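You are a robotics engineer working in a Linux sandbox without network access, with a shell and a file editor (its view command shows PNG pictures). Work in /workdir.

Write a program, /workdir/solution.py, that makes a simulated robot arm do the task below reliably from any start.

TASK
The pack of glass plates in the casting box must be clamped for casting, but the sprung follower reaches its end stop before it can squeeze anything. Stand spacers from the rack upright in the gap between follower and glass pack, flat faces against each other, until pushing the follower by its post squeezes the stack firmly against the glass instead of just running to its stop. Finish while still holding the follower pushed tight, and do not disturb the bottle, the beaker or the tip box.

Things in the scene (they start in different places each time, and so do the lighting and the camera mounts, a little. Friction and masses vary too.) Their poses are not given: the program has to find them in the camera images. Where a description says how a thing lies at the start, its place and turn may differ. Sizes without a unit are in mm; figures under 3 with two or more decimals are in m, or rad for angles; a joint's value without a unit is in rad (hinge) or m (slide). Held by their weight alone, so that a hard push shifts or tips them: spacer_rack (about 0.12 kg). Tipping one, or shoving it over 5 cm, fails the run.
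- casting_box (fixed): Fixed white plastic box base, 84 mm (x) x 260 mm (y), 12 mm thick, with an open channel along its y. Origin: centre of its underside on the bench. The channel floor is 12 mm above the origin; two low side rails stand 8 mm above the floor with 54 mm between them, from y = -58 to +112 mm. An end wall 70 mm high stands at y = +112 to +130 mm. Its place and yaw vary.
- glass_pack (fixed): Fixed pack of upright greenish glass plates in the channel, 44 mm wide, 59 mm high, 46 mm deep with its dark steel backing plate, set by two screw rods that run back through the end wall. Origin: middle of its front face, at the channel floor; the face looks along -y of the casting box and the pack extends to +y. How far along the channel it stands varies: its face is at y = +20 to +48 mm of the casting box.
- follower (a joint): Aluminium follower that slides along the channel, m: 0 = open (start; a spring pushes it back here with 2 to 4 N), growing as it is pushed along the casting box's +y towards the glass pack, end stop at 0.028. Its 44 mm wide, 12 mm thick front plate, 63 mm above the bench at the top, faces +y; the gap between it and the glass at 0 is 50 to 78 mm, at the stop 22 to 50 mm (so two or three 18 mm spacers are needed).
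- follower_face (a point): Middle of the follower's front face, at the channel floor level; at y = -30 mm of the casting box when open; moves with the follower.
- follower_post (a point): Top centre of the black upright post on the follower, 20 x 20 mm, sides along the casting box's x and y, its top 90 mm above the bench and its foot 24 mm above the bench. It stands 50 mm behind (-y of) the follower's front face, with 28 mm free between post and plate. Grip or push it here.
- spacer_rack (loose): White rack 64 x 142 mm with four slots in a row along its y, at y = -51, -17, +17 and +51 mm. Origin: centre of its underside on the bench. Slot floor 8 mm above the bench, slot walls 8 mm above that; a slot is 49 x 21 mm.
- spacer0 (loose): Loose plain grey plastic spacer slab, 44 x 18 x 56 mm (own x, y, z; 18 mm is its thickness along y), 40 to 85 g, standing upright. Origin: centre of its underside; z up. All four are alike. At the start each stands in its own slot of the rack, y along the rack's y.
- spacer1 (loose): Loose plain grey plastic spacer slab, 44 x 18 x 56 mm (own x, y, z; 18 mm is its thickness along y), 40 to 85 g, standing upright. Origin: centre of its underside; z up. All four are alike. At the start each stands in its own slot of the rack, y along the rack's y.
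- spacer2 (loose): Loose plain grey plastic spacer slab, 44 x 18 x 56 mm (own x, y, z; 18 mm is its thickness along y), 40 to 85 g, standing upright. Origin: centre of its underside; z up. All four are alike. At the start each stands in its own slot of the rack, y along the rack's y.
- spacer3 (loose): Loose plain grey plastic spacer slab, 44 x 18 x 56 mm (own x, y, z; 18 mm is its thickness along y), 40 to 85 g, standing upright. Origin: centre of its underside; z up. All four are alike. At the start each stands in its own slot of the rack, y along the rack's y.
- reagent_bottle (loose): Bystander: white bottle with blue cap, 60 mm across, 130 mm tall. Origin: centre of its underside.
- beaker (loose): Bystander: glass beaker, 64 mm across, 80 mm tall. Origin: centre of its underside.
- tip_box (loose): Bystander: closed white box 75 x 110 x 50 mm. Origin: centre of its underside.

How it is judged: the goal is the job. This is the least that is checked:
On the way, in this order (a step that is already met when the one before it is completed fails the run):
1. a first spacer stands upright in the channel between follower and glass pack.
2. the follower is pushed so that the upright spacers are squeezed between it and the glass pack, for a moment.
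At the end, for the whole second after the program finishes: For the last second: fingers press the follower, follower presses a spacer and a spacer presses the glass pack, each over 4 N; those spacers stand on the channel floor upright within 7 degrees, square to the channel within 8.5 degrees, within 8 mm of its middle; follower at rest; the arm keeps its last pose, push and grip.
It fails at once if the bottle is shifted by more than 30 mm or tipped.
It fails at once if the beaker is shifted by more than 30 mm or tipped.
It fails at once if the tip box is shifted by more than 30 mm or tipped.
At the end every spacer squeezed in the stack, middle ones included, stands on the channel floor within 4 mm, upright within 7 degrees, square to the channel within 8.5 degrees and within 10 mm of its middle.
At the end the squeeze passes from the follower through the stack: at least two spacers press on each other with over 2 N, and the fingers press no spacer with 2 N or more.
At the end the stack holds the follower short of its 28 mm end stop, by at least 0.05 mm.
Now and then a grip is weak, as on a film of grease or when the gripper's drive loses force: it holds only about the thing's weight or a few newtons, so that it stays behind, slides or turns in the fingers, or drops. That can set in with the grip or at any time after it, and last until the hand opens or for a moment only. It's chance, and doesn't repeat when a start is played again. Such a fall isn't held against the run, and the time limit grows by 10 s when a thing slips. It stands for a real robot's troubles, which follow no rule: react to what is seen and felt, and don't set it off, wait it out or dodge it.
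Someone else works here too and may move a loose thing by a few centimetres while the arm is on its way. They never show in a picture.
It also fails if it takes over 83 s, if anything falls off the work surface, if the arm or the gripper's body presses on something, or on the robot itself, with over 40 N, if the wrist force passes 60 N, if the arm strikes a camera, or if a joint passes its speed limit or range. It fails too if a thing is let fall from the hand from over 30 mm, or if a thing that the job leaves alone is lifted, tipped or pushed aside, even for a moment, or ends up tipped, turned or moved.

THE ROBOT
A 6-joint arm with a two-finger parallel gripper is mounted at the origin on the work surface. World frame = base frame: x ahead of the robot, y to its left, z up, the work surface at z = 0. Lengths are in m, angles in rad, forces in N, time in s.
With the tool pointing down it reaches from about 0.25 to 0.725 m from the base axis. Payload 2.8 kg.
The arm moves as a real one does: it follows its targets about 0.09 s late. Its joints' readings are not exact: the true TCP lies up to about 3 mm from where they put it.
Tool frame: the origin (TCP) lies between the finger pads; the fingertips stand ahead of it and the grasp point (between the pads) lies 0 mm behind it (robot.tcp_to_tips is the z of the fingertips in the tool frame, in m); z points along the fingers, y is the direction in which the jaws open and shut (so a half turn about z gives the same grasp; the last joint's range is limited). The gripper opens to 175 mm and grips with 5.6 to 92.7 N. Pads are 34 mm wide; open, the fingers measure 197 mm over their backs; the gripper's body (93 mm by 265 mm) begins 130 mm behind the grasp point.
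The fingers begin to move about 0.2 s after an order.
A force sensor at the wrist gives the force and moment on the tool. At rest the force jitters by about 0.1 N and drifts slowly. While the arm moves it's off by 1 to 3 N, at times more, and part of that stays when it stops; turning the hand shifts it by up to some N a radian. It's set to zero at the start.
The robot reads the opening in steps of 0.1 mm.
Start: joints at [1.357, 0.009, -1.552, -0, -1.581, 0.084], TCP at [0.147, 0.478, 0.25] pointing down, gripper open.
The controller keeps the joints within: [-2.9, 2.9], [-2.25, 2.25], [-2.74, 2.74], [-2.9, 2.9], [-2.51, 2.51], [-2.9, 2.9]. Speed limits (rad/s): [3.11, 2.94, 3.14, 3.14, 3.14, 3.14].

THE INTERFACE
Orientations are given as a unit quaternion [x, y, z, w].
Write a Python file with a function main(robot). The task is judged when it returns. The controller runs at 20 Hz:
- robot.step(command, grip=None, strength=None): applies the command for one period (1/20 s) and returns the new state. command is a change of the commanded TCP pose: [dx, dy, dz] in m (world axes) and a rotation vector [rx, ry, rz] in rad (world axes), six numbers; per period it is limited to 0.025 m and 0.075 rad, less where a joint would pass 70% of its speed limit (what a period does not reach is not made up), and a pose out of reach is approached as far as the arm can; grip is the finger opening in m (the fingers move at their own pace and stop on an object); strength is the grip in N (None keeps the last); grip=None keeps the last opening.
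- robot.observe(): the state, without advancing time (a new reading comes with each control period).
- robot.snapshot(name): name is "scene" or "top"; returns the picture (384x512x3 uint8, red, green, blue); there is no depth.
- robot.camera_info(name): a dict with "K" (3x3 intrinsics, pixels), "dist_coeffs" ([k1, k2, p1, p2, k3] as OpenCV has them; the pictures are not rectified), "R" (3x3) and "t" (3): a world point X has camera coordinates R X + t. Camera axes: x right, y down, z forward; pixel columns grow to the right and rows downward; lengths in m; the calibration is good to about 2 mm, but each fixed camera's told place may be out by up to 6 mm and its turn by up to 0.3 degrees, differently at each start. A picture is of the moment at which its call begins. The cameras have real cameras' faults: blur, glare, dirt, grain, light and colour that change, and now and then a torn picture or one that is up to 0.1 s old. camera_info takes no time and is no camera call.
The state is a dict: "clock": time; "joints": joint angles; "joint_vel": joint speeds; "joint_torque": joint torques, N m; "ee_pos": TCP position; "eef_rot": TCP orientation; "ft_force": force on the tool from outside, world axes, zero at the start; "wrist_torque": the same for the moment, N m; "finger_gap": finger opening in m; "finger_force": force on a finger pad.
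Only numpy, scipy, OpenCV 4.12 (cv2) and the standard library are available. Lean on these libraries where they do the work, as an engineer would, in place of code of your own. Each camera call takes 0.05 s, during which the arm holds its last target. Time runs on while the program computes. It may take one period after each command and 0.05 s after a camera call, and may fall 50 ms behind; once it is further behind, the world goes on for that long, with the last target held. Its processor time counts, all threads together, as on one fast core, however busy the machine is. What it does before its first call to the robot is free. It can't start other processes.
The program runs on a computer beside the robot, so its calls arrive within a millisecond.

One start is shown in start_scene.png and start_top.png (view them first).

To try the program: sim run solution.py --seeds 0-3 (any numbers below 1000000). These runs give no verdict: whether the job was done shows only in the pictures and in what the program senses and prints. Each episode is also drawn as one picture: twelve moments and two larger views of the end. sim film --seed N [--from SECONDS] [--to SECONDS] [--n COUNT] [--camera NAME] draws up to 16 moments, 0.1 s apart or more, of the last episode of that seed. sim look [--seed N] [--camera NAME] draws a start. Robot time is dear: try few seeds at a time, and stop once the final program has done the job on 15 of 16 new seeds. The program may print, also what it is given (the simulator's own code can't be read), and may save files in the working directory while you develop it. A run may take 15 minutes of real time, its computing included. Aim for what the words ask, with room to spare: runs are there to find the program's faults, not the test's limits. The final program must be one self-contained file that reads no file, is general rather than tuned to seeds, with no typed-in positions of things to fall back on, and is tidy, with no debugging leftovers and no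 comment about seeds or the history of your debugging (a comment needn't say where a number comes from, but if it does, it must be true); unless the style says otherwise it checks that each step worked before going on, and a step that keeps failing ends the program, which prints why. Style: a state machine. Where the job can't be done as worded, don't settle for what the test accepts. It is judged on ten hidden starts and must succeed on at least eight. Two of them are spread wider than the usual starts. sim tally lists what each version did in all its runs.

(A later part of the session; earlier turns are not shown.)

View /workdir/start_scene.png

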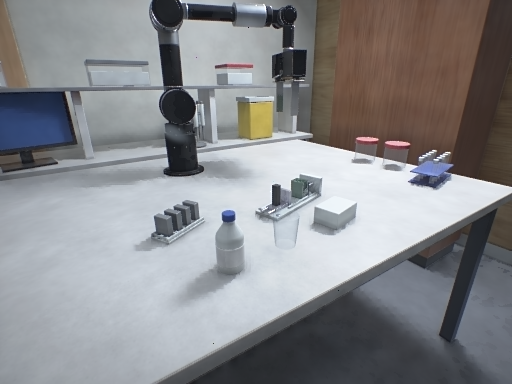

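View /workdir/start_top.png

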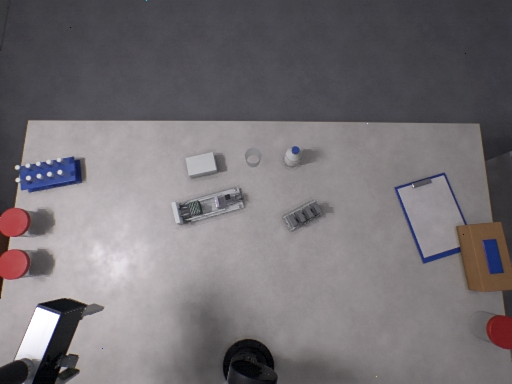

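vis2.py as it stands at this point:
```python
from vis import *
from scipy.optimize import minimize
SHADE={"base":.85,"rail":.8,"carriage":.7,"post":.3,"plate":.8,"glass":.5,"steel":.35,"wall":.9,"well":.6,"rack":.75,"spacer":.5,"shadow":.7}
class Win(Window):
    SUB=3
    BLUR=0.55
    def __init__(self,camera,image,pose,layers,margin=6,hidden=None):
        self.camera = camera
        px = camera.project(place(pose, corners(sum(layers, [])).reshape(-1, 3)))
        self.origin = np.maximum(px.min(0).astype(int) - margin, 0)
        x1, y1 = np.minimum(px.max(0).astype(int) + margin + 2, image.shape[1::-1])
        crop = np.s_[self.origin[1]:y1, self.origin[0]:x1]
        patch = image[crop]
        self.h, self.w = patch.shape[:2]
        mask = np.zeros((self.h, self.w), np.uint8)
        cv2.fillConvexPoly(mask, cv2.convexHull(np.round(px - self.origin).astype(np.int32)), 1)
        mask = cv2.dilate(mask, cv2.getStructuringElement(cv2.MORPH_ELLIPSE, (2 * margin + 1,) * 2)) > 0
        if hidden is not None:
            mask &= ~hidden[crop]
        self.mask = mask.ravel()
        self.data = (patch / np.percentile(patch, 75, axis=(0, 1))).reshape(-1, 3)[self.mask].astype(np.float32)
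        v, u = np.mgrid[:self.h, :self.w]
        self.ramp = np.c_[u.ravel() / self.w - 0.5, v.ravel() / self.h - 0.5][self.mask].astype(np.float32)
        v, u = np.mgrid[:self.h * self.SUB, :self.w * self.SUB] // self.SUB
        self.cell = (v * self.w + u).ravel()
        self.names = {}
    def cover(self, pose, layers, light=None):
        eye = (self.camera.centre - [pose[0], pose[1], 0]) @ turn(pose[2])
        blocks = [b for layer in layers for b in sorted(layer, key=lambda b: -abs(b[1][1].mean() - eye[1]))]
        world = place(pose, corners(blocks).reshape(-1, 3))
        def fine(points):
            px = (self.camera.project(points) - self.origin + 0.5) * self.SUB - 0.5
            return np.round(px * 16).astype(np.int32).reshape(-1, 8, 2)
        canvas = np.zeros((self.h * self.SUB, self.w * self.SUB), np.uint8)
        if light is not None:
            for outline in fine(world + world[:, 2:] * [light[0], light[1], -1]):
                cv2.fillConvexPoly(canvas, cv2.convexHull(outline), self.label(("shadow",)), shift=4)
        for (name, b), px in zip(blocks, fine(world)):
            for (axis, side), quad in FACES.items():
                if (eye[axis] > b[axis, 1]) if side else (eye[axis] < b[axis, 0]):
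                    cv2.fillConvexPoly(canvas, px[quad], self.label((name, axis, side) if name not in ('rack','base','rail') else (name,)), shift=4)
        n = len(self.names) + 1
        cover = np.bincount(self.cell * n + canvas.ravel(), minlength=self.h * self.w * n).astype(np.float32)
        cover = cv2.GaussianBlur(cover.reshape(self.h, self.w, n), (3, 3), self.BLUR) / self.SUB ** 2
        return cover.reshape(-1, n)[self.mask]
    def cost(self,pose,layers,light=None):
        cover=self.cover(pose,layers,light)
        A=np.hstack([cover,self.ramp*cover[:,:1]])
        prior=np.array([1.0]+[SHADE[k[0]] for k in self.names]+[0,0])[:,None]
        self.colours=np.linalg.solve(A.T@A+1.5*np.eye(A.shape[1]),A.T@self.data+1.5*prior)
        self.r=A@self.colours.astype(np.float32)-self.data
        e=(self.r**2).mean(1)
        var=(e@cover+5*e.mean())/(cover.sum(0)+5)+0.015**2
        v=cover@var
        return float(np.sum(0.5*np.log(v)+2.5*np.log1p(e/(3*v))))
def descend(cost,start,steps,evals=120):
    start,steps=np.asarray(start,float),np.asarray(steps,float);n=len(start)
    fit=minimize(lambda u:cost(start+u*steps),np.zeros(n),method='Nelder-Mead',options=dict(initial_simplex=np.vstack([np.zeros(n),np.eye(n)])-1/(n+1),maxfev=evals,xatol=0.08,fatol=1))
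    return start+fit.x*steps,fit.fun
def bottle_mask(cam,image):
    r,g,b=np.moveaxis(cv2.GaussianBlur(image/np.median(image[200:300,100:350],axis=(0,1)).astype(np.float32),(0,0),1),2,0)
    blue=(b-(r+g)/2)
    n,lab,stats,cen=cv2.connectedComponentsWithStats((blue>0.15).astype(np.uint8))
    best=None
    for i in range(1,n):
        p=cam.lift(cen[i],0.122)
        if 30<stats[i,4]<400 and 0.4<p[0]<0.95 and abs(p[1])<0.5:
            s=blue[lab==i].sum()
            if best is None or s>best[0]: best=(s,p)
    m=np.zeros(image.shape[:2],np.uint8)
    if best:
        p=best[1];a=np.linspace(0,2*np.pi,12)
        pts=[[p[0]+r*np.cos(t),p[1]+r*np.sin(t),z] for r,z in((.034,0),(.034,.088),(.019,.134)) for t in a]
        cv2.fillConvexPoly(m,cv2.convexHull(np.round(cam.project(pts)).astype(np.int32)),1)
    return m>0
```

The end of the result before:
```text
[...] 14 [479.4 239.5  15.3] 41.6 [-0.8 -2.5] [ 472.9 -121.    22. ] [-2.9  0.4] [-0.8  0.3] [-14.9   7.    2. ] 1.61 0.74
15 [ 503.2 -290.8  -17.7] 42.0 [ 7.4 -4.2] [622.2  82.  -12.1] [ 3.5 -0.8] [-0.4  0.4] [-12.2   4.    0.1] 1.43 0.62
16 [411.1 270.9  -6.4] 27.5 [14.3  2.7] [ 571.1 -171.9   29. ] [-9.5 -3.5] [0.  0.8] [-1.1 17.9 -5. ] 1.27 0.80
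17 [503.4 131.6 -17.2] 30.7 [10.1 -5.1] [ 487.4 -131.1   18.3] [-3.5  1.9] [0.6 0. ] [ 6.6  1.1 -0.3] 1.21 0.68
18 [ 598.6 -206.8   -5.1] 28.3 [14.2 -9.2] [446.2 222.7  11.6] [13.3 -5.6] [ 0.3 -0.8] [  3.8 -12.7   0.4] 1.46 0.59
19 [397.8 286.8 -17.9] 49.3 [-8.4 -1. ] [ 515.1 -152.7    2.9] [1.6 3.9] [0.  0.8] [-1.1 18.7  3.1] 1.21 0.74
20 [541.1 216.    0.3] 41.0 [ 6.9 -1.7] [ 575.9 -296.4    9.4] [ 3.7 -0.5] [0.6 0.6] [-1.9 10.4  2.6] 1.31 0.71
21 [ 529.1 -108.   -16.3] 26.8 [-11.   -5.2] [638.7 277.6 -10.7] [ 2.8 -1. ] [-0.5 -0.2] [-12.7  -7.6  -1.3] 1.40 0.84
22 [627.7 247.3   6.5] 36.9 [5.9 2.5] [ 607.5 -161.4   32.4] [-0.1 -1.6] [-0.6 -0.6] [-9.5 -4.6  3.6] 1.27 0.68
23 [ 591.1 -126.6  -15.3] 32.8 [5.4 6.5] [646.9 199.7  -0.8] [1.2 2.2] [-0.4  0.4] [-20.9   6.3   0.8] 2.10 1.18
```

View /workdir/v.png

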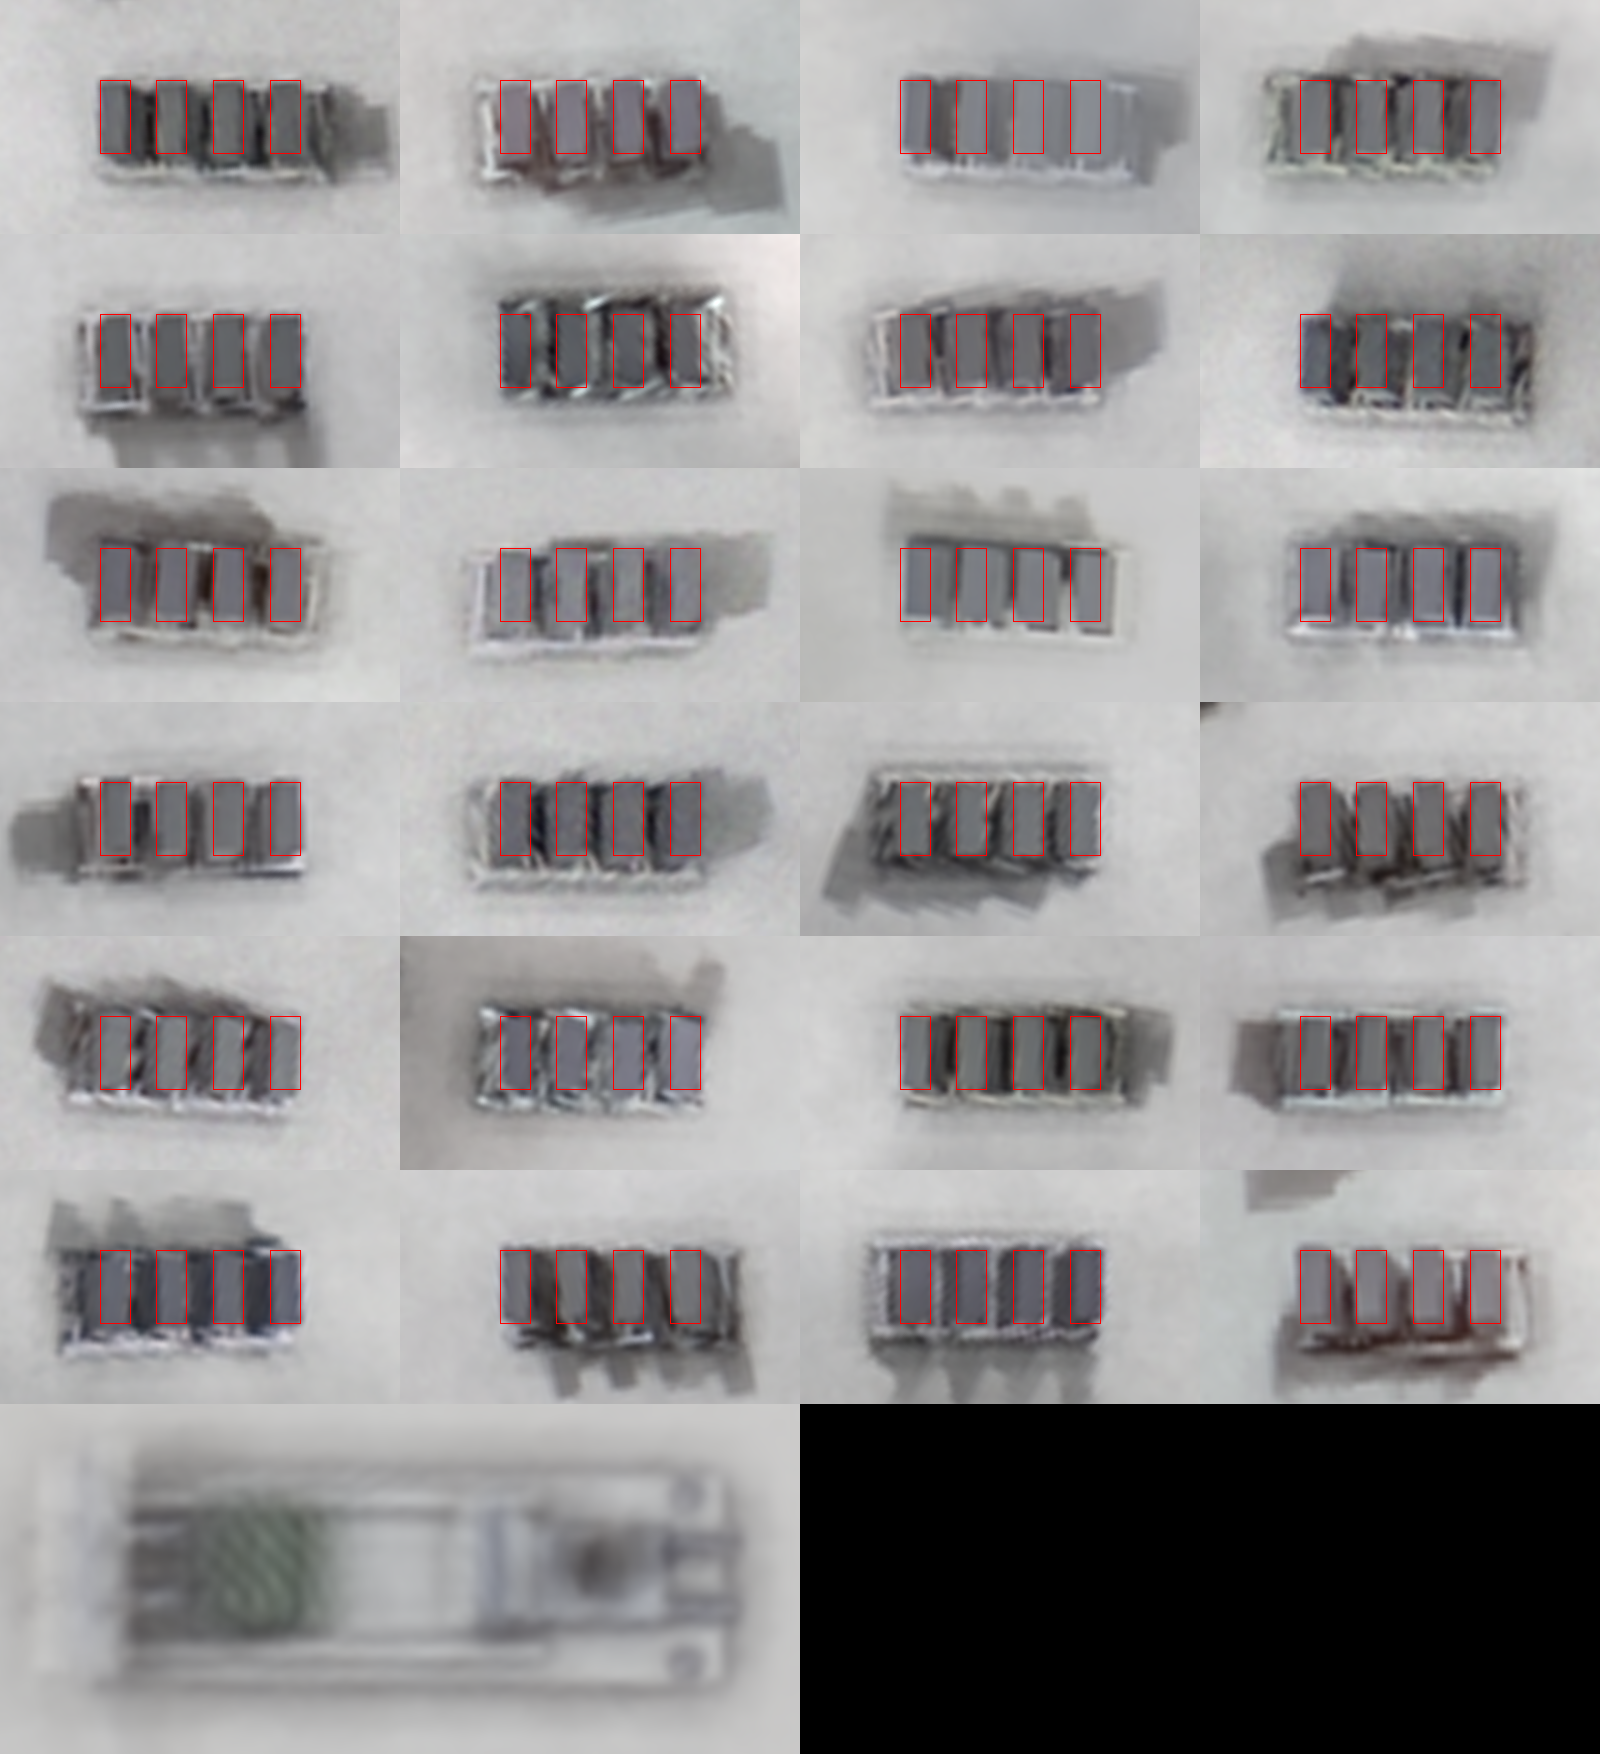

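```bash
cd /workdir; cat > solution.py <<'E'
"""Clamp the glass pack: stand spacers in the casting box and hold the follower pushed against them.

The cameras find the casting box and the rack. Touching the box gives its exact place and the size of the gap,
and corrects the cameras. The pads are wider than the last slot, so the hand is tilted and holds each spacer with
one corner of its pads, which lets it set every spacer right down on the channel floor.
"""
import cv2
import numpy as np
from scipy.optimize import minimize
from scipy.spatial.transform import Rotation

MM = 1e-3
PERIOD = 0.05

# Casting box: heights above the bench, places along its y.
FLOOR, RAIL_TOP, FOLLOWER_TOP, GLASS_TOP = 12 * MM, 20 * MM, 63 * MM, 71 * MM
FOLLOWER_FACE, POST_BACK, STROKE = -30 * MM, -90 * MM, 28 * MM
# Spacers and rack.
WIDTH, THICKNESS, HEIGHT = 44 * MM, 18 * MM, 56 * MM
SLOTS = np.array([-51, -17, 17, 51]) * MM
TOP_IN_RACK, TOP_IN_BOX = 8 * MM + HEIGHT, FLOOR + HEIGHT
# Hand.
PAD = 34 * MM
TILT = np.radians(25)
SLOPE = np.tan(TILT)
OPEN, PINCH = 68 * MM, 30 * MM
GRIP_FORCE, CLAMP_FORCE = 30.0, 20.0
TRAVEL_HEIGHT = 125 * MM


def turn(yaw):
    c, s = np.cos(yaw), np.sin(yaw)
    return np.array([[c, -s, 0.0], [s, c, 0.0], [0.0, 0.0, 1.0]])


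def to_world(pose, local):
    """Points of a thing that stands at pose = (x, y, yaw), in world coordinates."""
    return np.asarray(local) @ turn(pose[2]).T + [pose[0], pose[1], 0.0]


def to_local(pose, world):
    return (np.asarray(world) - [pose[0], pose[1], 0.0]) @ turn(pose[2])


def shifted(pose, x, y):
    return np.r_[to_world(pose, [x, y, 0.0])[:2], pose[2]]


def wrapped(angle, period=2 * np.pi):
    return (angle + period / 2) % period - period / 2


# ---------------------------------------------------------------------------------------------------- vision

CORNERS = np.array([[i, j, k] for i in (0, 1) for j in (0, 1) for k in (0, 1)])
FACES = {(0, 0): [0, 1, 3, 2], (0, 1): [4, 5, 7, 6], (1, 0): [0, 1, 5, 4], (1, 1): [2, 3, 7, 6], (2, 1): [1, 3, 7, 5]}
# Brightness of top and sides against the bench's, and how many pixels that expectation is worth.
SHADES = {
    "bench": (1.0, 1.0, 1), "shadow": (0.72, 0.72, 20), "base": (0.85, 0.65, 10), "well": (0.5, 0.5, 5),
    "floor": (0.9, 0.9, 10), "guides": (0.65, 0.6, 5), "rail": (0.8, 0.65, 10), "carriage": (0.7, 0.6, 3),
    "post": (0.33, 0.35, 25), "plate": (0.92, 0.62, 4), "glass": (0.53, 0.45, 20), "steel": (0.32, 0.33, 25),
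    "wall": (1.06, 0.68, 15), "shaded box": (0.68, 0.68, 8), "rack": (0.76, 0.68, 10), "slots": (0.52, 0.52, 4),
    "spacer": (0.6, 0.48, 8), "shaded rack": (0.45, 0.45, 8)}
IN_SHADOW = {"base": "shaded box", "floor": "shaded box", "rail": "shaded box",
             "rack": "shaded rack", "slots": "shaded rack"}
# Plan view for the rough search: its cell, its extent (the arm's reach), and the things as patches (x, y, shade).
CELL = 4 * MM
PLAN = (0.15, 0.80, -0.55, 0.55)
BOX_PATCHES = [((-42, 42), (-130, 130), 0.8), ((-22, 22), (-100, -42), 0.65), ((-12, 12), (-92, -68), 0.25),
               ((-24, 24), (34, 108), 0.4), ((-42, 42), (112, 130), 1.0), ((-22, 22), (-30, 25), 0.9)]


def block(name, x, y, z):
    return name, (np.array([x, y, z], float) * MM)[[0, 1, 2], CORNERS]


def box_model(glass):
    """A model is a list of layers of blocks, from the bench upwards."""
    g = glass / MM
    return [[block("base", (-42, 42), (-130, 130), (0, 12))],
            [block("well", (-27, 27), (g + 40, 112), (12, 12)), block("floor", (-27, 27), (-30, g), (12, 12)),
             block("guides", (-18, 18), (-132, -100), (12, 20))],
            [block("rail", (-35, -27), (-58, 112), (12, 20)), block("rail", (27, 35), (-58, 112), (12, 20)),
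             block("carriage", (-22, 22), (-100, -42), (12, 24))],
            [block("post", (-10, 10), (-90, -70), (24, 90)), block("plate", (-22, 22), (-42, -30), (12, 63)),
             block("glass", (-22, 22), (g, g + 40), (12, 71)), block("steel", (-22, 22), (g + 40, g + 46), (12, 64)),
             block("wall", (-42, 42), (112, 130), (12, 70))]]


def rack_model(stock):
    return [[block("rack", (-32, 32), (-71, 71), (0, 14))], [block("slots", (-24, 24), (-61, 61), (14, 14))],
            [block("spacer", (-22, 22), (y - 9, y + 9), (14, 64)) for y in SLOTS[stock] / MM]]


def rack_patches(stock):
    return [((-32, 32), (-71, 71), 0.75)] + [((-24, 24), (max(y - 17, -62), min(y + 17, 62)), 0.45)
                                            for y in SLOTS[stock] / MM]


def descend(cost, start, steps, evaluations):
    start, steps, n = np.asarray(start, float), np.asarray(steps, float), len(start)
    simplex = np.vstack([np.zeros(n), np.eye(n)]) - 1 / (n + 1)
    fit = minimize(lambda u: cost(start + u * steps), np.zeros(n), method="Nelder-Mead",
                   options=dict(initial_simplex=simplex, maxfev=evaluations, xatol=0.08, fatol=1))
    return start + fit.x * steps


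class Camera:
    def __init__(self, info):
        self.K, self.dist, self.R, self.t = (np.array(info[k], float) for k in ("K", "dist_coeffs", "R", "t"))
        self.rvec = cv2.Rodrigues(self.R)[0]
        self.centre = -self.R.T @ self.t
        self.shift = np.zeros(2)
        self.image = self.hidden = None

    def project(self, points):
        points = np.asarray(points, float).reshape(-1, 3)
        return cv2.projectPoints(points, self.rvec, self.t, self.K, self.dist)[0][:, 0] + self.shift

    def pixel(self, pose):
        return self.project([pose[0], pose[1], 0.05])[0]

    def lift(self, pixel, z):
        ray = cv2.undistortPoints((pixel - self.shift).reshape(1, 1, 2), self.K, self.dist)[0, 0]
        ray = self.R.T @ np.r_[ray, 1.0]
        return self.centre + ray * (z - self.centre[2]) / ray[2]

    def hide(self, points):
        cv2.fillConvexPoly(self.hidden, cv2.convexHull(np.round(self.project(points)).astype(np.int32)), 1)

    def hide_bottle(self):
        """Find the bottle by its blue cap and leave its outline out of all fits."""
        bench = np.median(self.image[200:300:4, 100:350:4], axis=(0, 1))
        red, green, blue = np.moveaxis(cv2.GaussianBlur(self.image, (0, 0), 1) / np.maximum(bench, 1), 2, 0)
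        blueness = blue - (red + green) / 2
        count, labels, stats, centres = cv2.connectedComponentsWithStats((blueness > 0.15).astype(np.uint8))
        caps = [(i, self.lift(centres[i], 0.122)) for i in range(1, count) if 30 < stats[i, cv2.CC_STAT_AREA] < 400]
        caps = [(blueness[labels == i].sum(), *p[:2]) for i, p in caps if 0.3 < p[0] < 0.95 and abs(p[1]) < 0.5]
        if caps:
            _, x, y = max(caps)
            self.hide([[x + r * np.cos(a), y + r * np.sin(a), z] for a in np.linspace(0, 2 * np.pi, 12)
                       for r, z in ((0.034, 0), (0.034, 0.088), (0.019, 0.134))])

    def plan_view(self):
        x, y = np.meshgrid(np.arange(*PLAN[:2], CELL), np.arange(*PLAN[2:], CELL), indexing="ij")
        px = self.project(np.dstack([x, y, np.full_like(x, 0.045)])).reshape(*x.shape, 2).astype(np.float32)
        grey = cv2.remap(self.image.mean(2), px, None, cv2.INTER_LINEAR, borderMode=cv2.BORDER_REPLICATE)
        bench = cv2.medianBlur(np.clip(grey, 0, 255).astype(np.uint8), 51)
        return np.clip(grey / np.maximum(bench, 1), 0, 1.1).astype(np.float32)


def search(plan, patches, radius, yaws, allowed):
    """Best (score, pose) of a pattern of patches in the plan view, among the places (x, y) that are allowed."""
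    half = int(radius / CELL)
    x, y = np.meshgrid(PLAN[0] + np.arange(half, plan.shape[0] - half) * CELL,
                       PLAN[2] + np.arange(half, plan.shape[1] - half) * CELL, indexing="ij")
    mask = allowed(x, y).astype(np.uint8)
    found = []
    for yaw in yaws:
        fine = np.ones((8 * half + 4,) * 2, np.float32)
        for (x0, x1), (y0, y1), shade in patches:
            quad = np.array([[x0, y0], [x1, y0], [x1, y1], [x0, y1]]) * MM @ turn(yaw)[:2, :2].T
            cv2.fillConvexPoly(fine, np.round(quad[:, ::-1] / CELL * 4 + 4 * half + 1.5).astype(np.int32), shade)
        template = cv2.resize(fine, (2 * half + 1,) * 2, interpolation=cv2.INTER_AREA)
        _, score, _, (j, i) = cv2.minMaxLoc(cv2.matchTemplate(plan, template, cv2.TM_CCOEFF_NORMED), mask)
        found.append((score, np.array([x[i, j], y[i, j], yaw])))
    return max(found, key=lambda f: f[0])


class Window:
    """The part of a picture around a thing, to be compared with drawings of the thing's model."""
    FINE = 3

    def __init__(self, camera, pose, model, margin=5):
        self.camera = camera
        px = camera.project(to_world(pose, np.vstack([b for layer in model for _, b in layer])))
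        self.origin = np.maximum(px.min(0).astype(int) - margin, 0)
        right, bottom = px.max(0).astype(int) + margin + 2
        crop = np.s_[self.origin[1]:bottom, self.origin[0]:right]
        image, self.seen = camera.image[crop], camera.hidden[crop] == 0
        self.h, self.w = self.seen.shape
        self.patch = (image / np.maximum(np.percentile(image, 70, axis=(0, 1)), 1)).astype(np.float32)
        outline = np.zeros((self.h, self.w), np.uint8)
        cv2.fillConvexPoly(outline, cv2.convexHull(np.round(px - self.origin).astype(np.int32)), 1)
        self.visible = self.seen[outline > 0].mean()
        outline = cv2.dilate(outline, cv2.getStructuringElement(cv2.MORPH_ELLIPSE, (2 * margin + 1,) * 2))
        self.used = np.flatnonzero((outline > 0) & self.seen)
        self.data = self.patch.reshape(-1, 3)[self.used]
        self.ramp = np.c_[self.used % self.w / self.w - 0.5, self.used // self.w / self.h - 0.5].astype(np.float32)
        row, column = np.mgrid[:self.h * self.FINE, :self.w * self.FINE] // self.FINE
        self.cell = (row * self.w + column).ravel()

    def outlines(self, points):
        px = (self.camera.project(points) - self.origin + 0.5) * self.FINE - 0.5
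        return np.round(px * 16).astype(np.int32).reshape(-1, 8, 2)

    def shadow(self, points, light, z):
        canvas = np.zeros((self.h * self.FINE, self.w * self.FINE), np.uint8)
        for outline in self.outlines(points + (points[:, 2:] - z) * [light[0], light[1], -1]):
            cv2.fillConvexPoly(canvas, cv2.convexHull(outline), 1, shift=4)
        return canvas

    def draw(self, pose, model, light):
        """A finely sampled map of surface labels, with each label's expected shade and the weight of that."""
        eye = to_local(pose, self.camera.centre)
        blocks = [b for layer in model for b in sorted(layer, key=lambda b: -abs(b[1][:, 1].mean() - eye[1]))]
        world = to_world(pose, np.vstack([b for _, b in blocks]))
        canvas = self.shadow(world, light, 0.0)
        labels = {("bench", 2): 0, ("shadow", 2): 1}
        for i, ((name, b), px) in enumerate(zip(blocks, self.outlines(world))):
            if i == len(blocks) - len(model[-1]):
                darker = np.arange(256, dtype=np.uint8)
                for (surface, _), label in list(labels.items()):
                    if surface in IN_SHADOW:
                        darker[label] = labels.setdefault((IN_SHADOW[surface], 2), len(labels))
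                cv2.copyTo(cv2.LUT(canvas, darker), self.shadow(world[8 * i:], light, 14 * MM), canvas)
            for (axis, far), quad in FACES.items():
                if (axis == 2 or b[7, 2] > b[0, 2]) and (eye[axis] > b[7, axis] if far else eye[axis] < b[0, axis]):
                    cv2.fillConvexPoly(canvas, px[quad], labels.setdefault((name, axis), len(labels)), shift=4)
        shade = np.array([SHADES[name][axis != 2] for name, axis in labels], np.float32)
        return canvas, shade, np.array([SHADES[name][2] for name, _ in labels], np.float32)

    def slide(self, pose, model, light, reach):
        """Best (score, pose) when the drawing is slid by up to `reach` pixels."""
        canvas, shade, _ = self.draw(pose, model, light)
        drawing = cv2.resize(shade[canvas], (self.w, self.h), interpolation=cv2.INTER_AREA)
        grey = np.where(self.seen, self.patch.mean(2), np.float32(0.85))
        scores = cv2.matchTemplate(grey, drawing[reach:-reach, reach:-reach], cv2.TM_CCOEFF_NORMED)
        _, score, _, at = cv2.minMaxLoc(scores)
        return score, np.r_[self.camera.lift(self.camera.pixel(pose) + at - reach, 0.05)[:2], pose[2]]

    def cost(self, pose, model, light):
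        """Negative log likelihood of the picture, each surface having a colour and a roughness of its own."""
        if not len(self.used):
            return 0.0
        canvas, shade, weight = self.draw(pose, model, light)
        n = len(shade)
        cover = np.bincount(self.cell * n + canvas.ravel(), minlength=self.h * self.w * n).astype(np.float32)
        cover = cv2.GaussianBlur(cover.reshape(self.h, self.w, n), (3, 3), 0.6).reshape(-1, n)[self.used]
        cover /= self.FINE ** 2
        basis = np.hstack([cover, self.ramp * cover[:, :1]])
        shade, weight = np.r_[shade, 0, 0][:, None], np.r_[weight, 1, 1]
        colours = np.linalg.solve(basis.T @ basis + np.diag(weight), basis.T @ self.data + weight[:, None] * shade)
        error = ((basis @ colours.astype(np.float32) - self.data) ** 2).mean(1)
        variance = cover @ ((error @ cover + 5 * error.mean()) / (cover.sum(0) + 5) + 0.02 ** 2)
        oddness = weight @ (colours - shade).mean(1) ** 2 / (2 * 0.15 ** 2)
        return float(np.sum(0.5 * np.log(variance) + 2.5 * np.log1p(error / (3 * variance))) + oddness)


class Eyes:
    def __init__(self, robot):
        self.robot = robot
        self.top, self.scene = Camera(robot.camera_info("top")), Camera(robot.camera_info("scene"))
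        self.cameras = {"top": self.top, "scene": self.scene}
        self.light = None
        self.box_as_seen = self.rack_in_scene = None

    def look(self, names=("top", "scene")):
        """The median of three pictures does away with grain and torn pictures."""
        for name in names:
            a, b, c = (self.robot.snapshot(name) for _ in range(3))
            camera = self.cameras[name]
            camera.image = np.maximum(np.minimum(a, b), np.minimum(np.maximum(a, b), c)).astype(np.float32)
            camera.hidden = np.zeros(a.shape[:2], np.uint8)
        self.scene.hide_bottle()

    def rough_rack(self, stock, allowed, yaw=0.0, spread=90):
        yaws = yaw + np.radians(np.arange(-spread, spread + 1, 6))
        return search(self.top.plan_view(), rack_patches(stock), 0.09, yaws, allowed)

    def survey(self, stock):
        """(box pose, place of the glass face, rough rack pose), or None if either thing is not seen."""
        box_score, box = search(self.top.plan_view(), BOX_PATCHES, 0.14, np.radians(np.arange(-180, 180, 6)),
                                lambda x, y: np.hypot(x, y) > 0.25)
        rack_score, rack = self.rough_rack(stock, lambda x, y: np.hypot(x - box[0], y - box[1]) > 0.09)
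        if min(box_score, rack_score) < 0.45:
            return None
        views = [(Window(self.top, pose, model, 20), pose, model)
                 for pose, model in ((box, box_model(34 * MM)), (rack, rack_model(stock)))]
        lights = [length * turn(a)[:2, 0] for a in np.arange(16) * np.pi / 8 for length in (0.55, 0.85)]
        self.light = max(lights, key=lambda light: sum(w.slide(p, m, light, 4)[0] for w, p, m in views))
        return *self.fit_box(box), rack

    def fit_box(self, rough):
        """The cameras share the yaw and the glass's place; each has its own error of position."""
        windows = [Window(c, rough, box_model(34 * MM), 12) for c in (self.top, self.scene)]
        trials = [([w.slide(rough + [0, 0, yaw], box_model(glass), self.light, 8) for w in windows], glass)
                  for yaw in np.radians([-6, -3, 0, 3, 6]) for glass in np.arange(20, 49, 7) * MM]
        ((_, in_top), (_, in_scene)), glass = max(trials, key=lambda t: t[0][0][0] + t[0][1][0])
        top, scene = Window(self.top, in_top, box_model(glass)), Window(self.scene, in_scene, box_model(glass))

        def cost(p):
            model = box_model(p[5])
            return top.cost(p[[0, 1, 4]], model, self.light) + scene.cost(p[2:5], model, self.light)

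        p = descend(cost, np.r_[in_top[:2], in_scene, glass], [0.003, 0.003, 0.005, 0.003, 0.025, 0.004], 140)
        self.box_as_seen = {"top": p[[0, 1, 4]], "scene": p[2:5]}
        sight = p[:2] - self.scene.centre[:2]
        across = np.array([-sight[1], sight[0]]) / np.linalg.norm(sight)
        return np.r_[p[:2] + across * (across @ (p[2:4] - p[:2])) / 2, p[4]], p[5]

    def register(self, box, glass):
        """Correct both cameras so that they see the box where the hand has felt it."""
        model = box_model(glass)
        for name, camera in self.cameras.items():
            window = Window(camera, self.box_as_seen[name], model)
            seen = descend(lambda p: window.cost(np.r_[p, box[2]], model, self.light),
                           self.box_as_seen[name][:2], [0.003, 0.003], 30)
            camera.shift = camera.shift + camera.pixel(seen) - camera.pixel(box)

    def fit_rack(self, rough, stock):
        model = rack_model(stock)
        windows = [Window(c, rough, model, 8) for c in (self.top, self.scene)]

        def both(pose):
            return sum(w.cost(pose, model, self.light) for w in windows)

        pose = min((shifted(rough, x * MM, y * MM) for x in range(-12, 13, 6) for y in range(-20, 21, 4)), key=both)
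        pose = min((pose + [0, 0, yaw] for yaw in np.radians(np.arange(-9, 10, 3))), key=both)
        top, scene = Window(self.top, pose, model), Window(self.scene, pose, model)

        def cost(p):
            return (top.cost(p[:3], model, self.light) + scene.cost(p[:3] + np.r_[p[3:], 0], model, self.light)
                    + 8 * ((p[3] / 0.005) ** 2 + (p[4] / 0.003) ** 2))

        p = descend(cost, np.r_[pose, 0, 0], [0.003, 0.003, 0.04, 0.004, 0.003], 140)
        self.rack_in_scene = p[:3] + np.r_[p[3:], 0]
        return p[:3]

    def count_stock(self, rack, candidates):
        """Which of the candidate slots hold a standing spacer."""
        views = [(Window(c, pose, rack_model([0, 1, 2, 3])), pose)
                 for c, pose in ((self.top, rack), (self.scene, self.rack_in_scene))]
        choices = [[s for i, s in enumerate(candidates) if bits >> i & 1] for bits in range(2 ** len(candidates))]
        return min(choices, key=lambda stock: sum(w.cost(pose, rack_model(stock), self.light) for w, pose in views))

    def rack_drift(self, stock, fingers):
        """By how many pixels the rack has moved in the scene picture since it was fitted; None if it is hidden."""
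        self.look(["scene"])
        self.scene.hide(fingers)
        model, before = rack_model(stock), self.rack_in_scene
        wide = Window(self.scene, before, model, 20)
        if wide.visible < 0.35:
            return None
        _, found = wide.slide(before, model, self.light, 16)
        start = min(before, found, key=lambda pose: wide.cost(pose, model, self.light))
        window = Window(self.scene, start, model)
        now = descend(lambda p: window.cost(np.r_[p, before[2]], model, self.light), start[:2], [0.004, 0.003], 40)
        return self.scene.pixel(now) - self.scene.pixel(before)


# ------------------------------------------------------------------------------------------------------- arm

class Lost(Exception):
    """The spacer has left the fingers."""


class Arm:
    """Steers the tip: the corner of the pads that leads towards the glass and is lowest when the hand is tilted.

    At yaw 0 the jaws close along world x, and a tilt leans the hand towards world +y.
    """
    DOWN = Rotation.from_matrix([[0, 1, 0], [1, 0, 0], [0, 0, -1]])

    def __init__(self, robot):
        self.robot = robot
        self.state = robot.observe()
        self.corner = np.array([PAD / 2, 0.0, robot.tcp_to_tips])
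        self.jaws, self.strength = self.state["finger_gap"], GRIP_FORCE
        self.carrying = False
        self.half_turn = 0.0
        self.yaw, self.tilt = (Rotation.from_quat(self.state["eef_rot"]) * self.DOWN.inv()).as_euler("ZYX")[0], 0.0
        self.target = self.tip
        self.sent = self.state["ee_pos"].copy(), Rotation.from_quat(self.state["eef_rot"])

    @property
    def attitude(self):
        return Rotation.from_quat(self.state["eef_rot"]) * Rotation.from_euler("z", self.half_turn)

    @property
    def tip(self):
        return self.state["ee_pos"] + self.attitude.apply(self.corner)

    @property
    def force(self):
        return np.array(self.state["ft_force"])

    @property
    def gap(self):
        return self.state["finger_gap"]

    def fingers(self):
        """Points that enclose both fingers."""
        reach = self.gap / 2 + 14 * MM
        points = [[x, y, z] for x in (-0.02, 0.02) for y in (-reach, reach) for z in (0.014, -0.13)]
        return self.state["ee_pos"] + self.attitude.apply(points)

    def wrist_angle(self, point, yaw, half_turn):
        """About where the last joint stands when the hand is over the point."""
        return wrapped(np.arctan2(point[1], point[0]) - yaw - np.pi / 2 + half_turn)

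    def choose_wrist(self, poses):
        """Turn the hand by half a turn for the whole job if the last joint would come near its limit otherwise."""
        plain, turned = (max(abs(self.wrist_angle(p, p[2], half)) for p in poses) for half in (0.0, np.pi))
        if plain > 2.55 and turned < plain:
            self.half_turn = np.pi
            self.yaw += np.pi
            self.target = self.tip

    def step(self, target, yaw=None, tilt=None):
        self.target = np.array(target, float)
        self.yaw, self.tilt = self.yaw if yaw is None else yaw, self.tilt if tilt is None else tilt
        attitude = Rotation.from_euler("ZX", [self.yaw, -self.tilt]) * self.DOWN
        position = self.target - attitude.apply(self.corner)
        attitude = attitude * Rotation.from_euler("z", self.half_turn)
        command = np.r_[position - self.sent[0], (attitude * self.sent[1].inv()).as_rotvec()]
        self.sent = position, attitude
        self.state = self.robot.step(command, grip=self.jaws, strength=self.strength)
        if self.carrying and self.gap < WIDTH - 5 * MM:
            self.carrying = False
            raise Lost

    def wait(self, seconds):
        """Hold still; returns the mean force over the last three periods."""
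        forces = []
        for _ in range(round(seconds / PERIOD)):
            self.step(self.target)
            forces.append(self.force)
        return np.mean(forces[-3:], axis=0)

    def move(self, goal, yaw=None, tilt=None, bends=()):
        """Glide along a Bezier curve that the points in `bends` shape."""
        points = np.array([self.target, *bends, goal])
        yaw0, tilt0 = self.yaw, self.tilt
        swing, lean = 0.0, 0.0 if tilt is None else tilt - tilt0
        if yaw is not None:
            swing = (self.wrist_angle(self.target, yaw0, self.half_turn) - self.wrist_angle(goal, yaw, self.half_turn)
                     + np.arctan2(goal[1], goal[0]) - np.arctan2(self.target[1], self.target[0]))

        def curve(u):
            p = points
            while len(p) > 1:
                p = p[:-1] + u * np.diff(p, axis=0)
            return p[0]

        knots = np.linspace(0, 1, 21)
        lengths = np.r_[0, np.cumsum(np.linalg.norm(np.diff([curve(u) for u in knots], axis=0), axis=1) + 1e-9)]
        seconds = max(1.5 * lengths[-1] / 0.42, np.sqrt(6 * lengths[-1] / 1.4), 1.5 * np.hypot(swing, lean) / 1.0)
        count = int(seconds / PERIOD) + 2
        for u in np.arange(1, count + 1) / count:
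            u = u * u * (3 - 2 * u)
            self.step(curve(np.interp(u * lengths[-1], lengths, knots)), yaw0 + u * swing, tilt0 + u * lean)

    def travel(self, goal, yaw, tilt=TILT, bends=None):
        """A long move over the bench, after which any part of it that the controller cut short is made up."""
        if bends is None:
            bends = [np.r_[p[:2], max(p[2], 0.17)] for p in (self.target, goal)]
        self.move(goal, yaw, tilt, bends)
        self.wait(0.25)
        for _ in range(3):
            attitude = Rotation.from_quat(self.state["eef_rot"])
            if np.linalg.norm(self.tip - goal) < 2.5 * MM and (attitude * self.sent[1].inv()).magnitude() < 0.02:
                return
            self.wait(0.3)
            self.sent = self.state["ee_pos"].copy(), Rotation.from_quat(self.state["eef_rot"])
            self.target = self.tip
            self.move(goal)
            self.wait(0.25)

    def rise(self, height):
        self.move(np.r_[self.target[:2], max(height, self.target[2])])

    def feel(self, goal, speed, threshold=2.5, last=0.0):
        """Go straight to the goal, slowly for the `last` metres. At a contact, stop and return the tip's place."""
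        rest = self.wait(0.15)
        start = self.target
        length = np.linalg.norm(goal - start)
        direction = (goal - start) / max(length, 1e-9)
        gone, pace = 0.0, 0.0
        for _ in range(1000):
            if gone >= length and (goal - self.tip) @ direction < 0.5 * MM or gone > length + 3 * pace:
                break
            pace = min(pace + 0.5 * MM, (speed if length - gone > last else min(speed, 0.008)) * PERIOD)
            gone += pace
            self.step(start + direction * min(gone, length))
            change = self.force - rest
            if -change @ direction > threshold or np.linalg.norm(change) > 4 * threshold + 4:
                contact = self.tip
                self.step(self.target - direction * ((self.target - contact) @ direction + 0.5 * MM))
                return contact
        return None

    def set_jaws(self, opening, strength=GRIP_FORCE):
        """Open or close, and wait until the fingers stand still; returns their gap."""
        self.carrying = False
        self.jaws, self.strength = opening, strength
        gaps = []
        for _ in range(40):
            self.step(self.target)
            gaps.append(self.gap)
            if abs(self.gap - opening) < 1.5 * MM or len(gaps) >= 8 and np.ptp(gaps[-3:]) < 0.25 * MM:
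                break
        return self.gap

    def grip_spacer(self):
        self.carrying = abs(self.set_jaws(PINCH) - WIDTH) < 2.5 * MM
        return self.carrying


# ------------------------------------------------------------------------------------------------------- job

class GiveUp(Exception):
    pass


class Job:
    """The state machine: each state is a method that returns the next state."""

    def __init__(self, robot):
        self.arm, self.eyes = Arm(robot), Eyes(robot)
        self.failures = {}
        self.box = self.rack = None
        self.box_height = 0.0             # height at which the arm feels the bench under the box
        self.glass = self.front = None    # along the box's y: the glass face, and the face of the stack so far
        self.stock = [0, 1, 2, 3]         # slots that hold a spacer
        self.rack_bias = 0.0              # along the rack's y: where spacers are felt less where they are seen
        self.rack_confirmed = False
        self.needed = self.placed = 0
        self.depth = self.lead = None     # the tip's depth below the spacer's top, and the spacer's lead over the tip
        self.stand_off = None             # room left between the held spacer and the stack

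    def run(self):
        state = self.survey
        try:
            while state is not None:
                self.say(state.__name__)
                try:
                    state = state()
                except Lost:
                    self.failed("holding a spacer", 4)
                    state = self.recover
            self.say("done: the follower holds the stack against the glass")
        except GiveUp as reason:
            self.say(f"gave up: {reason}")

    def say(self, text):
        print(f"{self.arm.state['clock']:5.1f} s  {text}")

    def failed(self, step, allowed=2):
        self.failures[step] = self.failures.get(step, 0) + 1
        self.say(f"  failed at {step}")
        if self.failures[step] > allowed:
            raise GiveUp(f"{step} failed {self.failures[step]} times")

    def in_box(self, y, z, x=0.0):
        return to_world(self.box, [x, y, z + self.box_height])

    def on_box(self, point):
        return to_local(self.box, point) - [0, 0, self.box_height]

    def at_spacer(self, z):
        y = SLOTS[self.stock[0]] + self.rack_bias + THICKNESS / 2 - self.lead
        return to_world(self.rack, [0, y, z + self.box_height])

    @property
    def room(self):
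        return self.front - FOLLOWER_FACE

    @property
    def is_last(self):
        return self.placed == self.needed - 1

    def plan_grip(self):
        """As deep a grip as lets the pads' corner down between stack and follower, and the middle of its leeway."""
        if self.is_last:
            step = TOP_IN_BOX - FOLLOWER_TOP
            self.depth = np.clip((self.room - 5 * MM + step / SLOPE) / (SLOPE + 1 / SLOPE), 9 * MM, 16 * MM)
            self.stand_off = min((self.room - THICKNESS) / 2, 5 * MM)
            middle = (self.depth * SLOPE + self.room - (self.depth - step) / SLOPE) / 2
            self.lead = min(middle - self.stand_off, 10 * MM)
        else:
            self.depth, self.lead = 16 * MM, 12.5 * MM
            self.stand_off = 8 * MM if self.placed == 0 else 4 * MM

    def survey(self):
        self.eyes.look()
        found = self.eyes.survey(self.stock)
        if found is None:
            self.failed("finding the casting box and the rack")
            return self.survey
        self.box, self.glass, self.rack = found
        self.rack[2] = self.box[2] + wrapped(self.rack[2] - self.box[2], np.pi)
        self.arm.choose_wrist([self.box, self.rack])
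        return self.gauge_middle

    def gauge_middle(self):
        """Close the jaws softly around the glass pack until one of them meets it."""
        arm, y = self.arm, self.glass + 26 * MM
        arm.jaws = 84 * MM
        arm.travel(self.in_box(y, GLASS_TOP + 12 * MM), self.box[2])
        if arm.feel(self.in_box(y, GLASS_TOP - 14 * MM), 0.03, 3.5) is not None:
            raise GiveUp("the open fingers met something beside the glass pack")
        rest = arm.wait(0.2)
        gap = arm.set_jaws(PINCH, 6.0)
        if gap < WIDTH - 3 * MM:
            raise GiveUp("the glass pack is not where it was seen")
        push = (arm.wait(0.15) - rest) @ turn(self.box[2])[:, 0]
        self.box = shifted(self.box, self.on_box(arm.tip)[0] + np.sign(push) * max(gap - WIDTH, 0) / 2, 0)
        arm.set_jaws(gap + 6 * MM)
        return self.gauge_height

    def gauge_height(self):
        arm, y = self.arm, self.glass + 20 * MM
        arm.move(self.in_box(y, GLASS_TOP + 6 * MM), bends=[arm.target + [0, 0, 20 * MM]])
        arm.set_jaws(10 * MM)
        contact = arm.feel(self.in_box(y, GLASS_TOP - 7 * MM), 0.01)
        if contact is None:
            raise GiveUp("the top of the glass pack was not felt")
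        self.box_height = contact[2] - GLASS_TOP
        return self.gauge_gap

    def gauge_gap(self):
        """Touch the glass with the pads' slanting edge and the follower with their rear corner."""
        arm, high, low = self.arm, FOLLOWER_TOP + 1 * MM, 45 * MM
        above = self.in_box(self.glass - 14 * MM, GLASS_TOP + 4 * MM)
        arm.move(above, bends=[arm.target + [0, 0, 8 * MM]])
        contact = arm.feel(self.in_box(self.glass - 14 * MM, high), 0.025, 3.0)
        if contact is not None:
            self.failed("reaching into the gap")
            self.box = shifted(self.box, 0, -10 * MM)
            return self.gauge_gap
        contact = arm.feel(self.in_box(self.glass + 14 * MM, high), 0.012, 2.0)
        if contact is None:
            raise GiveUp("the face of the glass pack was not felt")
        _, y, z = self.on_box(contact)
        glass = y + (GLASS_TOP - z) * SLOPE
        follower = glass - (self.glass - FOLLOWER_FACE)
        heel = PAD * np.cos(TILT)
        start = min(glass - (GLASS_TOP - low) * SLOPE - 1.5 * MM, follower + heel + 9 * MM)
        arm.move(self.in_box(start, low))
        contact = arm.feel(self.in_box(follower + heel - 25 * MM, low), 0.012, 2.0)
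        if contact is None:
            raise GiveUp("the face of the follower was not felt")
        follower = self.on_box(contact)[1] - heel
        gap = glass - follower
        if not 46 * MM < gap < 82 * MM:
            raise GiveUp(f"the gap measures {gap / MM:.0f} mm, which cannot be")
        self.box = shifted(self.box, 0, follower - FOLLOWER_FACE)
        self.glass = self.front = FOLLOWER_FACE + gap
        self.needed = int(np.ceil((gap - STROKE + 3 * MM) / THICKNESS))
        self.say(f"  the gap is {gap / MM:.1f} mm: {self.needed} spacers")
        arm.move(self.in_box(FOLLOWER_FACE + heel + 3 * MM, 100 * MM))
        arm.jaws = OPEN
        self.eyes.register(self.box, self.glass)
        self.rack = self.eyes.fit_rack(self.rack, self.stock)
        return self.approach

    def find_rack(self):
        """Swing clear of the top camera's view, then see where the rack is and what stands in it."""
        arm, before = self.arm, self.rack
        bearing = np.arctan2(before[1], before[0])
        bearing -= np.copysign(0.95, bearing)
        arm.jaws = OPEN
        arm.travel(turn(bearing) @ [0.42, 0, 0.17], bearing + arm.half_turn * 0, 0.0)
        self.eyes.look()
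        score, rough = self.eyes.rough_rack(self.stock, lambda x, y: np.hypot(x - before[0], y - before[1]) < 0.08,
                                            before[2], 30)
        if score < 0.4:
            self.failed("finding the rack again")
            return self.find_rack
        self.rack = self.eyes.fit_rack(rough, self.stock)
        stock = self.eyes.count_stock(self.rack, self.stock)
        if stock and stock != self.stock:
            self.rack = self.eyes.fit_rack(self.rack, stock)
        self.stock = stock
        moved = np.linalg.norm(self.rack[:2] - before[:2])
        self.rack_confirmed = moved < 5 * MM
        self.say(f"  the rack has moved by {moved / MM:.0f} mm and holds {len(stock)} spacers")
        return self.approach

    def approach(self):
        """Hover over the rearmost spacer, where the pads' heel has no neighbour, and see that the rack is there."""
        arm = self.arm
        if not self.stock:
            raise GiveUp("no spacer is left standing in the rack")
        self.plan_grip()
        arm.jaws = OPEN
        arm.travel(self.at_spacer(TOP_IN_RACK + 25 * MM), self.rack[2])
        drift = self.eyes.rack_drift(self.stock, arm.fingers())
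        self.say(f"  drift {drift}")
        if not self.rack_confirmed and (drift is None or np.linalg.norm(drift) > 1.5):
            return self.find_rack
        self.rack_confirmed = False
        return self.grasp

    def grasp(self):
        arm = self.arm
        arm.move(self.at_spacer(TOP_IN_RACK + 6 * MM))
        if arm.feel(self.at_spacer(TOP_IN_RACK - self.depth), 0.03, 3.5) is None and arm.grip_spacer():
            return self.carry
        self.failed("grasping a spacer", 3)
        arm.set_jaws(OPEN)
        arm.rise(TRAVEL_HEIGHT)
        return self.find_rack

    def carry(self):
        """Lift the spacer out and bring it over the gap from the side, so that it passes over nothing else."""
        arm = self.arm
        hang = HEIGHT - self.depth
        arm.rise(GLASS_TOP + hang + 12 * MM)
        goal = self.in_box(self.front - self.stand_off - self.lead, GLASS_TOP + hang + 12 * MM)
        sides = [turn(pose[2])[:, 0] * -np.sign(np.cos(pose[2])) for pose in (self.rack, self.box)]
        arm.travel(goal, self.box[2], bends=[arm.target + 0.07 * sides[0], goal + 0.11 * sides[1]])
        return self.lower

    def lower(self):
        arm = self.arm
        y, down = self.front - self.stand_off - self.lead, TOP_IN_BOX - self.depth
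        arm.move(self.in_box(y, GLASS_TOP + HEIGHT - self.depth + 4 * MM))
        contact = arm.feel(self.in_box(y, down - 2 * MM), 0.025, 3.0, last=6 * MM)
        height = 0.0 if contact is None else self.on_box(contact)[2] - down
        self.say(f"  down at {height / MM:.1f} {contact is None}")
        if height < self.depth + 3 * MM:
            return self.release if self.is_last else self.seat
        self.failed("lowering a spacer into the gap", 5)
        on_stack = height > (FOLLOWER_TOP + TOP_IN_BOX) / 2 - FLOOR
        self.lead += 3.5 * MM if on_stack else -3.5 * MM
        self.rack_bias += 3.5 * MM if on_stack else -3.5 * MM
        arm.rise(arm.target[2] + 6 * MM)
        return self.lower

    def seat(self):
        """Slide the spacer up to the stack, which also shows how it lies in the fingers."""
        arm = self.arm
        _, _, z = self.on_box(arm.target)
        overhang = max((GLASS_TOP if self.placed == 0 else TOP_IN_BOX) - z, 0) * SLOPE
        contact = arm.feel(self.in_box(self.front - overhang - 0.7 * MM, z), 0.01, 2.0)
        if contact is not None:
            lead = self.front - self.on_box(contact)[1]
            self.say(f"  lead error {(lead - self.lead) / MM:.1f}")
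            self.rack_bias += lead - self.lead
            self.lead = lead
            return self.release
        self.failed("seating a spacer", 3)
        arm.set_jaws(WIDTH + 8 * MM)
        arm.move(self.in_box(self.front - overhang - 7 * MM, TOP_IN_BOX - self.depth))
        self.lead += 6.3 * MM
        if not arm.grip_spacer():
            raise Lost
        return self.seat

    def release(self):
        arm = self.arm
        arm.set_jaws(WIDTH + 12 * MM)
        arm.rise(100 * MM)
        self.stock.pop(0)
        self.placed += 1
        self.front -= THICKNESS
        return self.approach if self.placed < self.needed else self.clamp

    def recover(self):
        arm = self.arm
        self.say(f"  lost at {self.on_box(arm.tip) / MM}")
        arm.rise(TRAVEL_HEIGHT)
        return self.find_rack

    def clamp(self):
        """Push the post from behind with the closed fingers until the stack bears the load."""
        arm, height = self.arm, 55 * MM
        behind = POST_BACK - 6 * MM
        arm.jaws = 0.0
        arm.travel(self.in_box(behind, 100 * MM), self.box[2], 0.0, bends=[self.in_box(POST_BACK, 130 * MM)])
        if arm.feel(self.in_box(behind, height), 0.035, 4.0) is not None:
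            raise GiveUp("something lies behind the post")
        along = turn(self.box[2])[:, 1]
        rest = arm.wait(0.3)
        contact = arm.feel(self.in_box(POST_BACK + 6 * MM, height), 0.008, 1.2)
        if contact is None:
            raise GiveUp("the post was not felt")
        expected = self.glass - FOLLOWER_FACE - self.placed * THICKNESS
        arm.feel(arm.target + along * (STROKE + 3 * MM), 0.012, 9.0, last=STROKE + 5 * MM - expected)
        for _ in range(60):
            push = (rest - arm.wait(0.1)) @ along
            if abs(push - CLAMP_FORCE) < 2:
                break
            arm.step(arm.target + along * np.clip((CLAMP_FORCE - push) / 40, -0.5, 0.5) * MM)
        push = (rest - arm.wait(0.8)) @ along
        stroke = (arm.tip - contact) @ along
        self.say(f"  pushing with {push:.1f} N at {stroke / MM:.1f} mm of stroke, {expected / MM:.1f} mm expected")
        return None


def main(robot):
    cv2.setNumThreads(1)
    Job(robot).run()
E
cat > devwrap.py <<'E'

_main = main
def main(robot):
    import pickle, time
    log=[]; shots=[]
    class W:
        tcp_to_tips=robot.tcp_to_tips
        def observe(s): return robot.observe()
        def camera_info(s,n): return robot.camera_info(n)
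        def snapshot(s,n):
            im=robot.snapshot(n); shots.append((log[-1][0] if log else 0,n,im)); return im
        def step(s,c,grip=None,strength=None):
            st=robot.step(c,grip=grip,strength=strength)
            log.append(np.r_[st['clock'],st['ee_pos'],st['eef_rot'],st['ft_force'],st['finger_gap'],st['finger_force'],st['joints']]); return st
    cv2.setNumThreads(1)
    job=Job(W())
    for n in ('register','fit_rack','survey'):
        def wrap(f,n=n):
            def g(*a):
                r=f(*a)
                if n=='survey' and r: print('       survey',np.round(r[0]*[1e3,1e3,57.3],1),round(r[1]*1e3+30,1))
                if n=='register': print('       box',np.round(a[0]*[1e3,1e3,57.3],1),'h',round(job.box_height*1e3,1),job.eyes.top.shift.round(1),job.eyes.scene.shift.round(1))
                if n=='fit_rack': print('       rack',np.round(r*[1e3,1e3,57.3],1),np.round((job.eyes.rack_in_scene-r)[:2]*1e3,1))
                return r
            return g
        setattr(job.eyes,n,wrap(getattr(job.eyes,n)))
    try: job.run()
    finally:
        name='logs/%d.pkl'%(int(shots[0][2].sum())%100000); print(name,'j6',np.round([np.min([l[-1] for l in log]),np.max([l[-1] for l in log])],2))
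        pickle.dump(dict(log=np.array(log),shots=shots,info={n:robot.camera_info(n) for n in('top','scene')},box=job.box,h=job.box_height),open(name,'wb'))
E
mkdir -p logs; cat solution.py devwrap.py > dev.py; sim run dev.py --seeds 0-1
```

```text
seed 0: ran (63.97 s, 1.02 s of it while the program computed)
  peaks (forces smoothed over 0.04 s; joint_speed as a share of its limit): {'wrist_N': 28.97, 'joint_speed': 0.34}
  printed:
      0.0 s  survey
           survey [ 566.  -306.2  -19.3] 73.5
      0.0 s  gauge_middle
      6.9 s  gauge_height
      8.7 s  gauge_gap
     12.6 s    the gap is 74.0 mm: 3 spacers
           box [ 561.7 -307.3  -19.3] h 0.0 [-0.9 -1.2] [-0.6 -1.7]
           rack [526.6 307.6   7.7] [-1.5  4.4]
     13.1 s  approach
     15.9 s    drift [ 0.0577544  -0.27923637]
     15.9 s  grasp
     17.9 s  carry
     20.9 s  lower
     24.4 s    down at -0.2 False
     24.4 s  seat
     25.4 s    lead error 0.6
     25.4 s  release
     26.3 s  approach
     28.8 s    drift [ 0.2087769  -0.40377719]
     28.8 s  grasp
     30.8 s  carry
     34.0 s  lower
     37.5 s    down at -0.2 False
     37.5 s  seat
     38.2 s    lead error 0.7
     38.2 s  release
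     39.1 s  approach
     41.8 s    drift [ 0.1363936  -0.38945345]
     41.8 s  grasp
     43.8 s  carry
     47.1 s  lower
     50.6 s    down at -0.2 False
     50.6 s  release
     51.5 s  clamp
     62.7 s    pushing with 18.0 N at 18.8 mm of stroke, 20.0 mm expected
     62.7 s  done: the follower holds the stack against the glass
    logs/51125.pkl j6 [-1.84  0.08]
seed 1: ran (58.64 s, 1.24 s of it while the program computed)
  peaks (forces smoothed over 0.04 s; joint_speed as a share of its limit): {'wrist_N': 18.93, 'joint_speed': 0.38}
  printed:
      0.0 s  survey
           survey [497.8 203.6  17.7] 69.1
      0.0 s  gauge_middle
      5.4 s  gauge_height
      7.2 s  gauge_gap
     10.6 s    the gap is 72.0 mm: 3 spacers
           box [502.8 191.5  17.7] h -0.1 [-3.3  1. ] [1.  0.7]
           rack [ 540.5 -232.5    7. ] [ 8.  -1.4]
     11.1 s  approach
     13.7 s    drift [-0.39632959  0.32710574]
     13.7 s  grasp
     15.7 s  carry
     18.6 s  lower
     22.0 s    down at 0.4 False
     22.0 s  seat
     23.1 s    lead error 3.1
     23.1 s  release
     23.9 s  approach
     26.0 s    drift [-0.45275285  0.22796323]
     26.0 s  grasp
     28.0 s  carry
     30.8 s  lower
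     34.2 s    down at 0.4 False
     34.2 s  seat
     34.8 s    lead error 3.6
     34.8 s  release
     35.7 s  approach
     37.6 s    drift [-1.0861374   0.27454112]
     37.6 s  grasp
     39.6 s  carry
     42.1 s  lower
     45.8 s    down at 0.0 True
     45.8 s  release
     46.7 s  clamp
     57.3 s    pushing with 18.1 N at 17.1 mm of stroke, 18.0 mm expected
     57.3 s  done: the follower holds the stack against the glass
    logs/37073.pkl j6 [-1.7   0.08]
seed 0 drawn, picture: /workdir/pics/film_27_0.png
seed 1 drawn, picture: /workdir/pics/film_27_1.png
2 run
```

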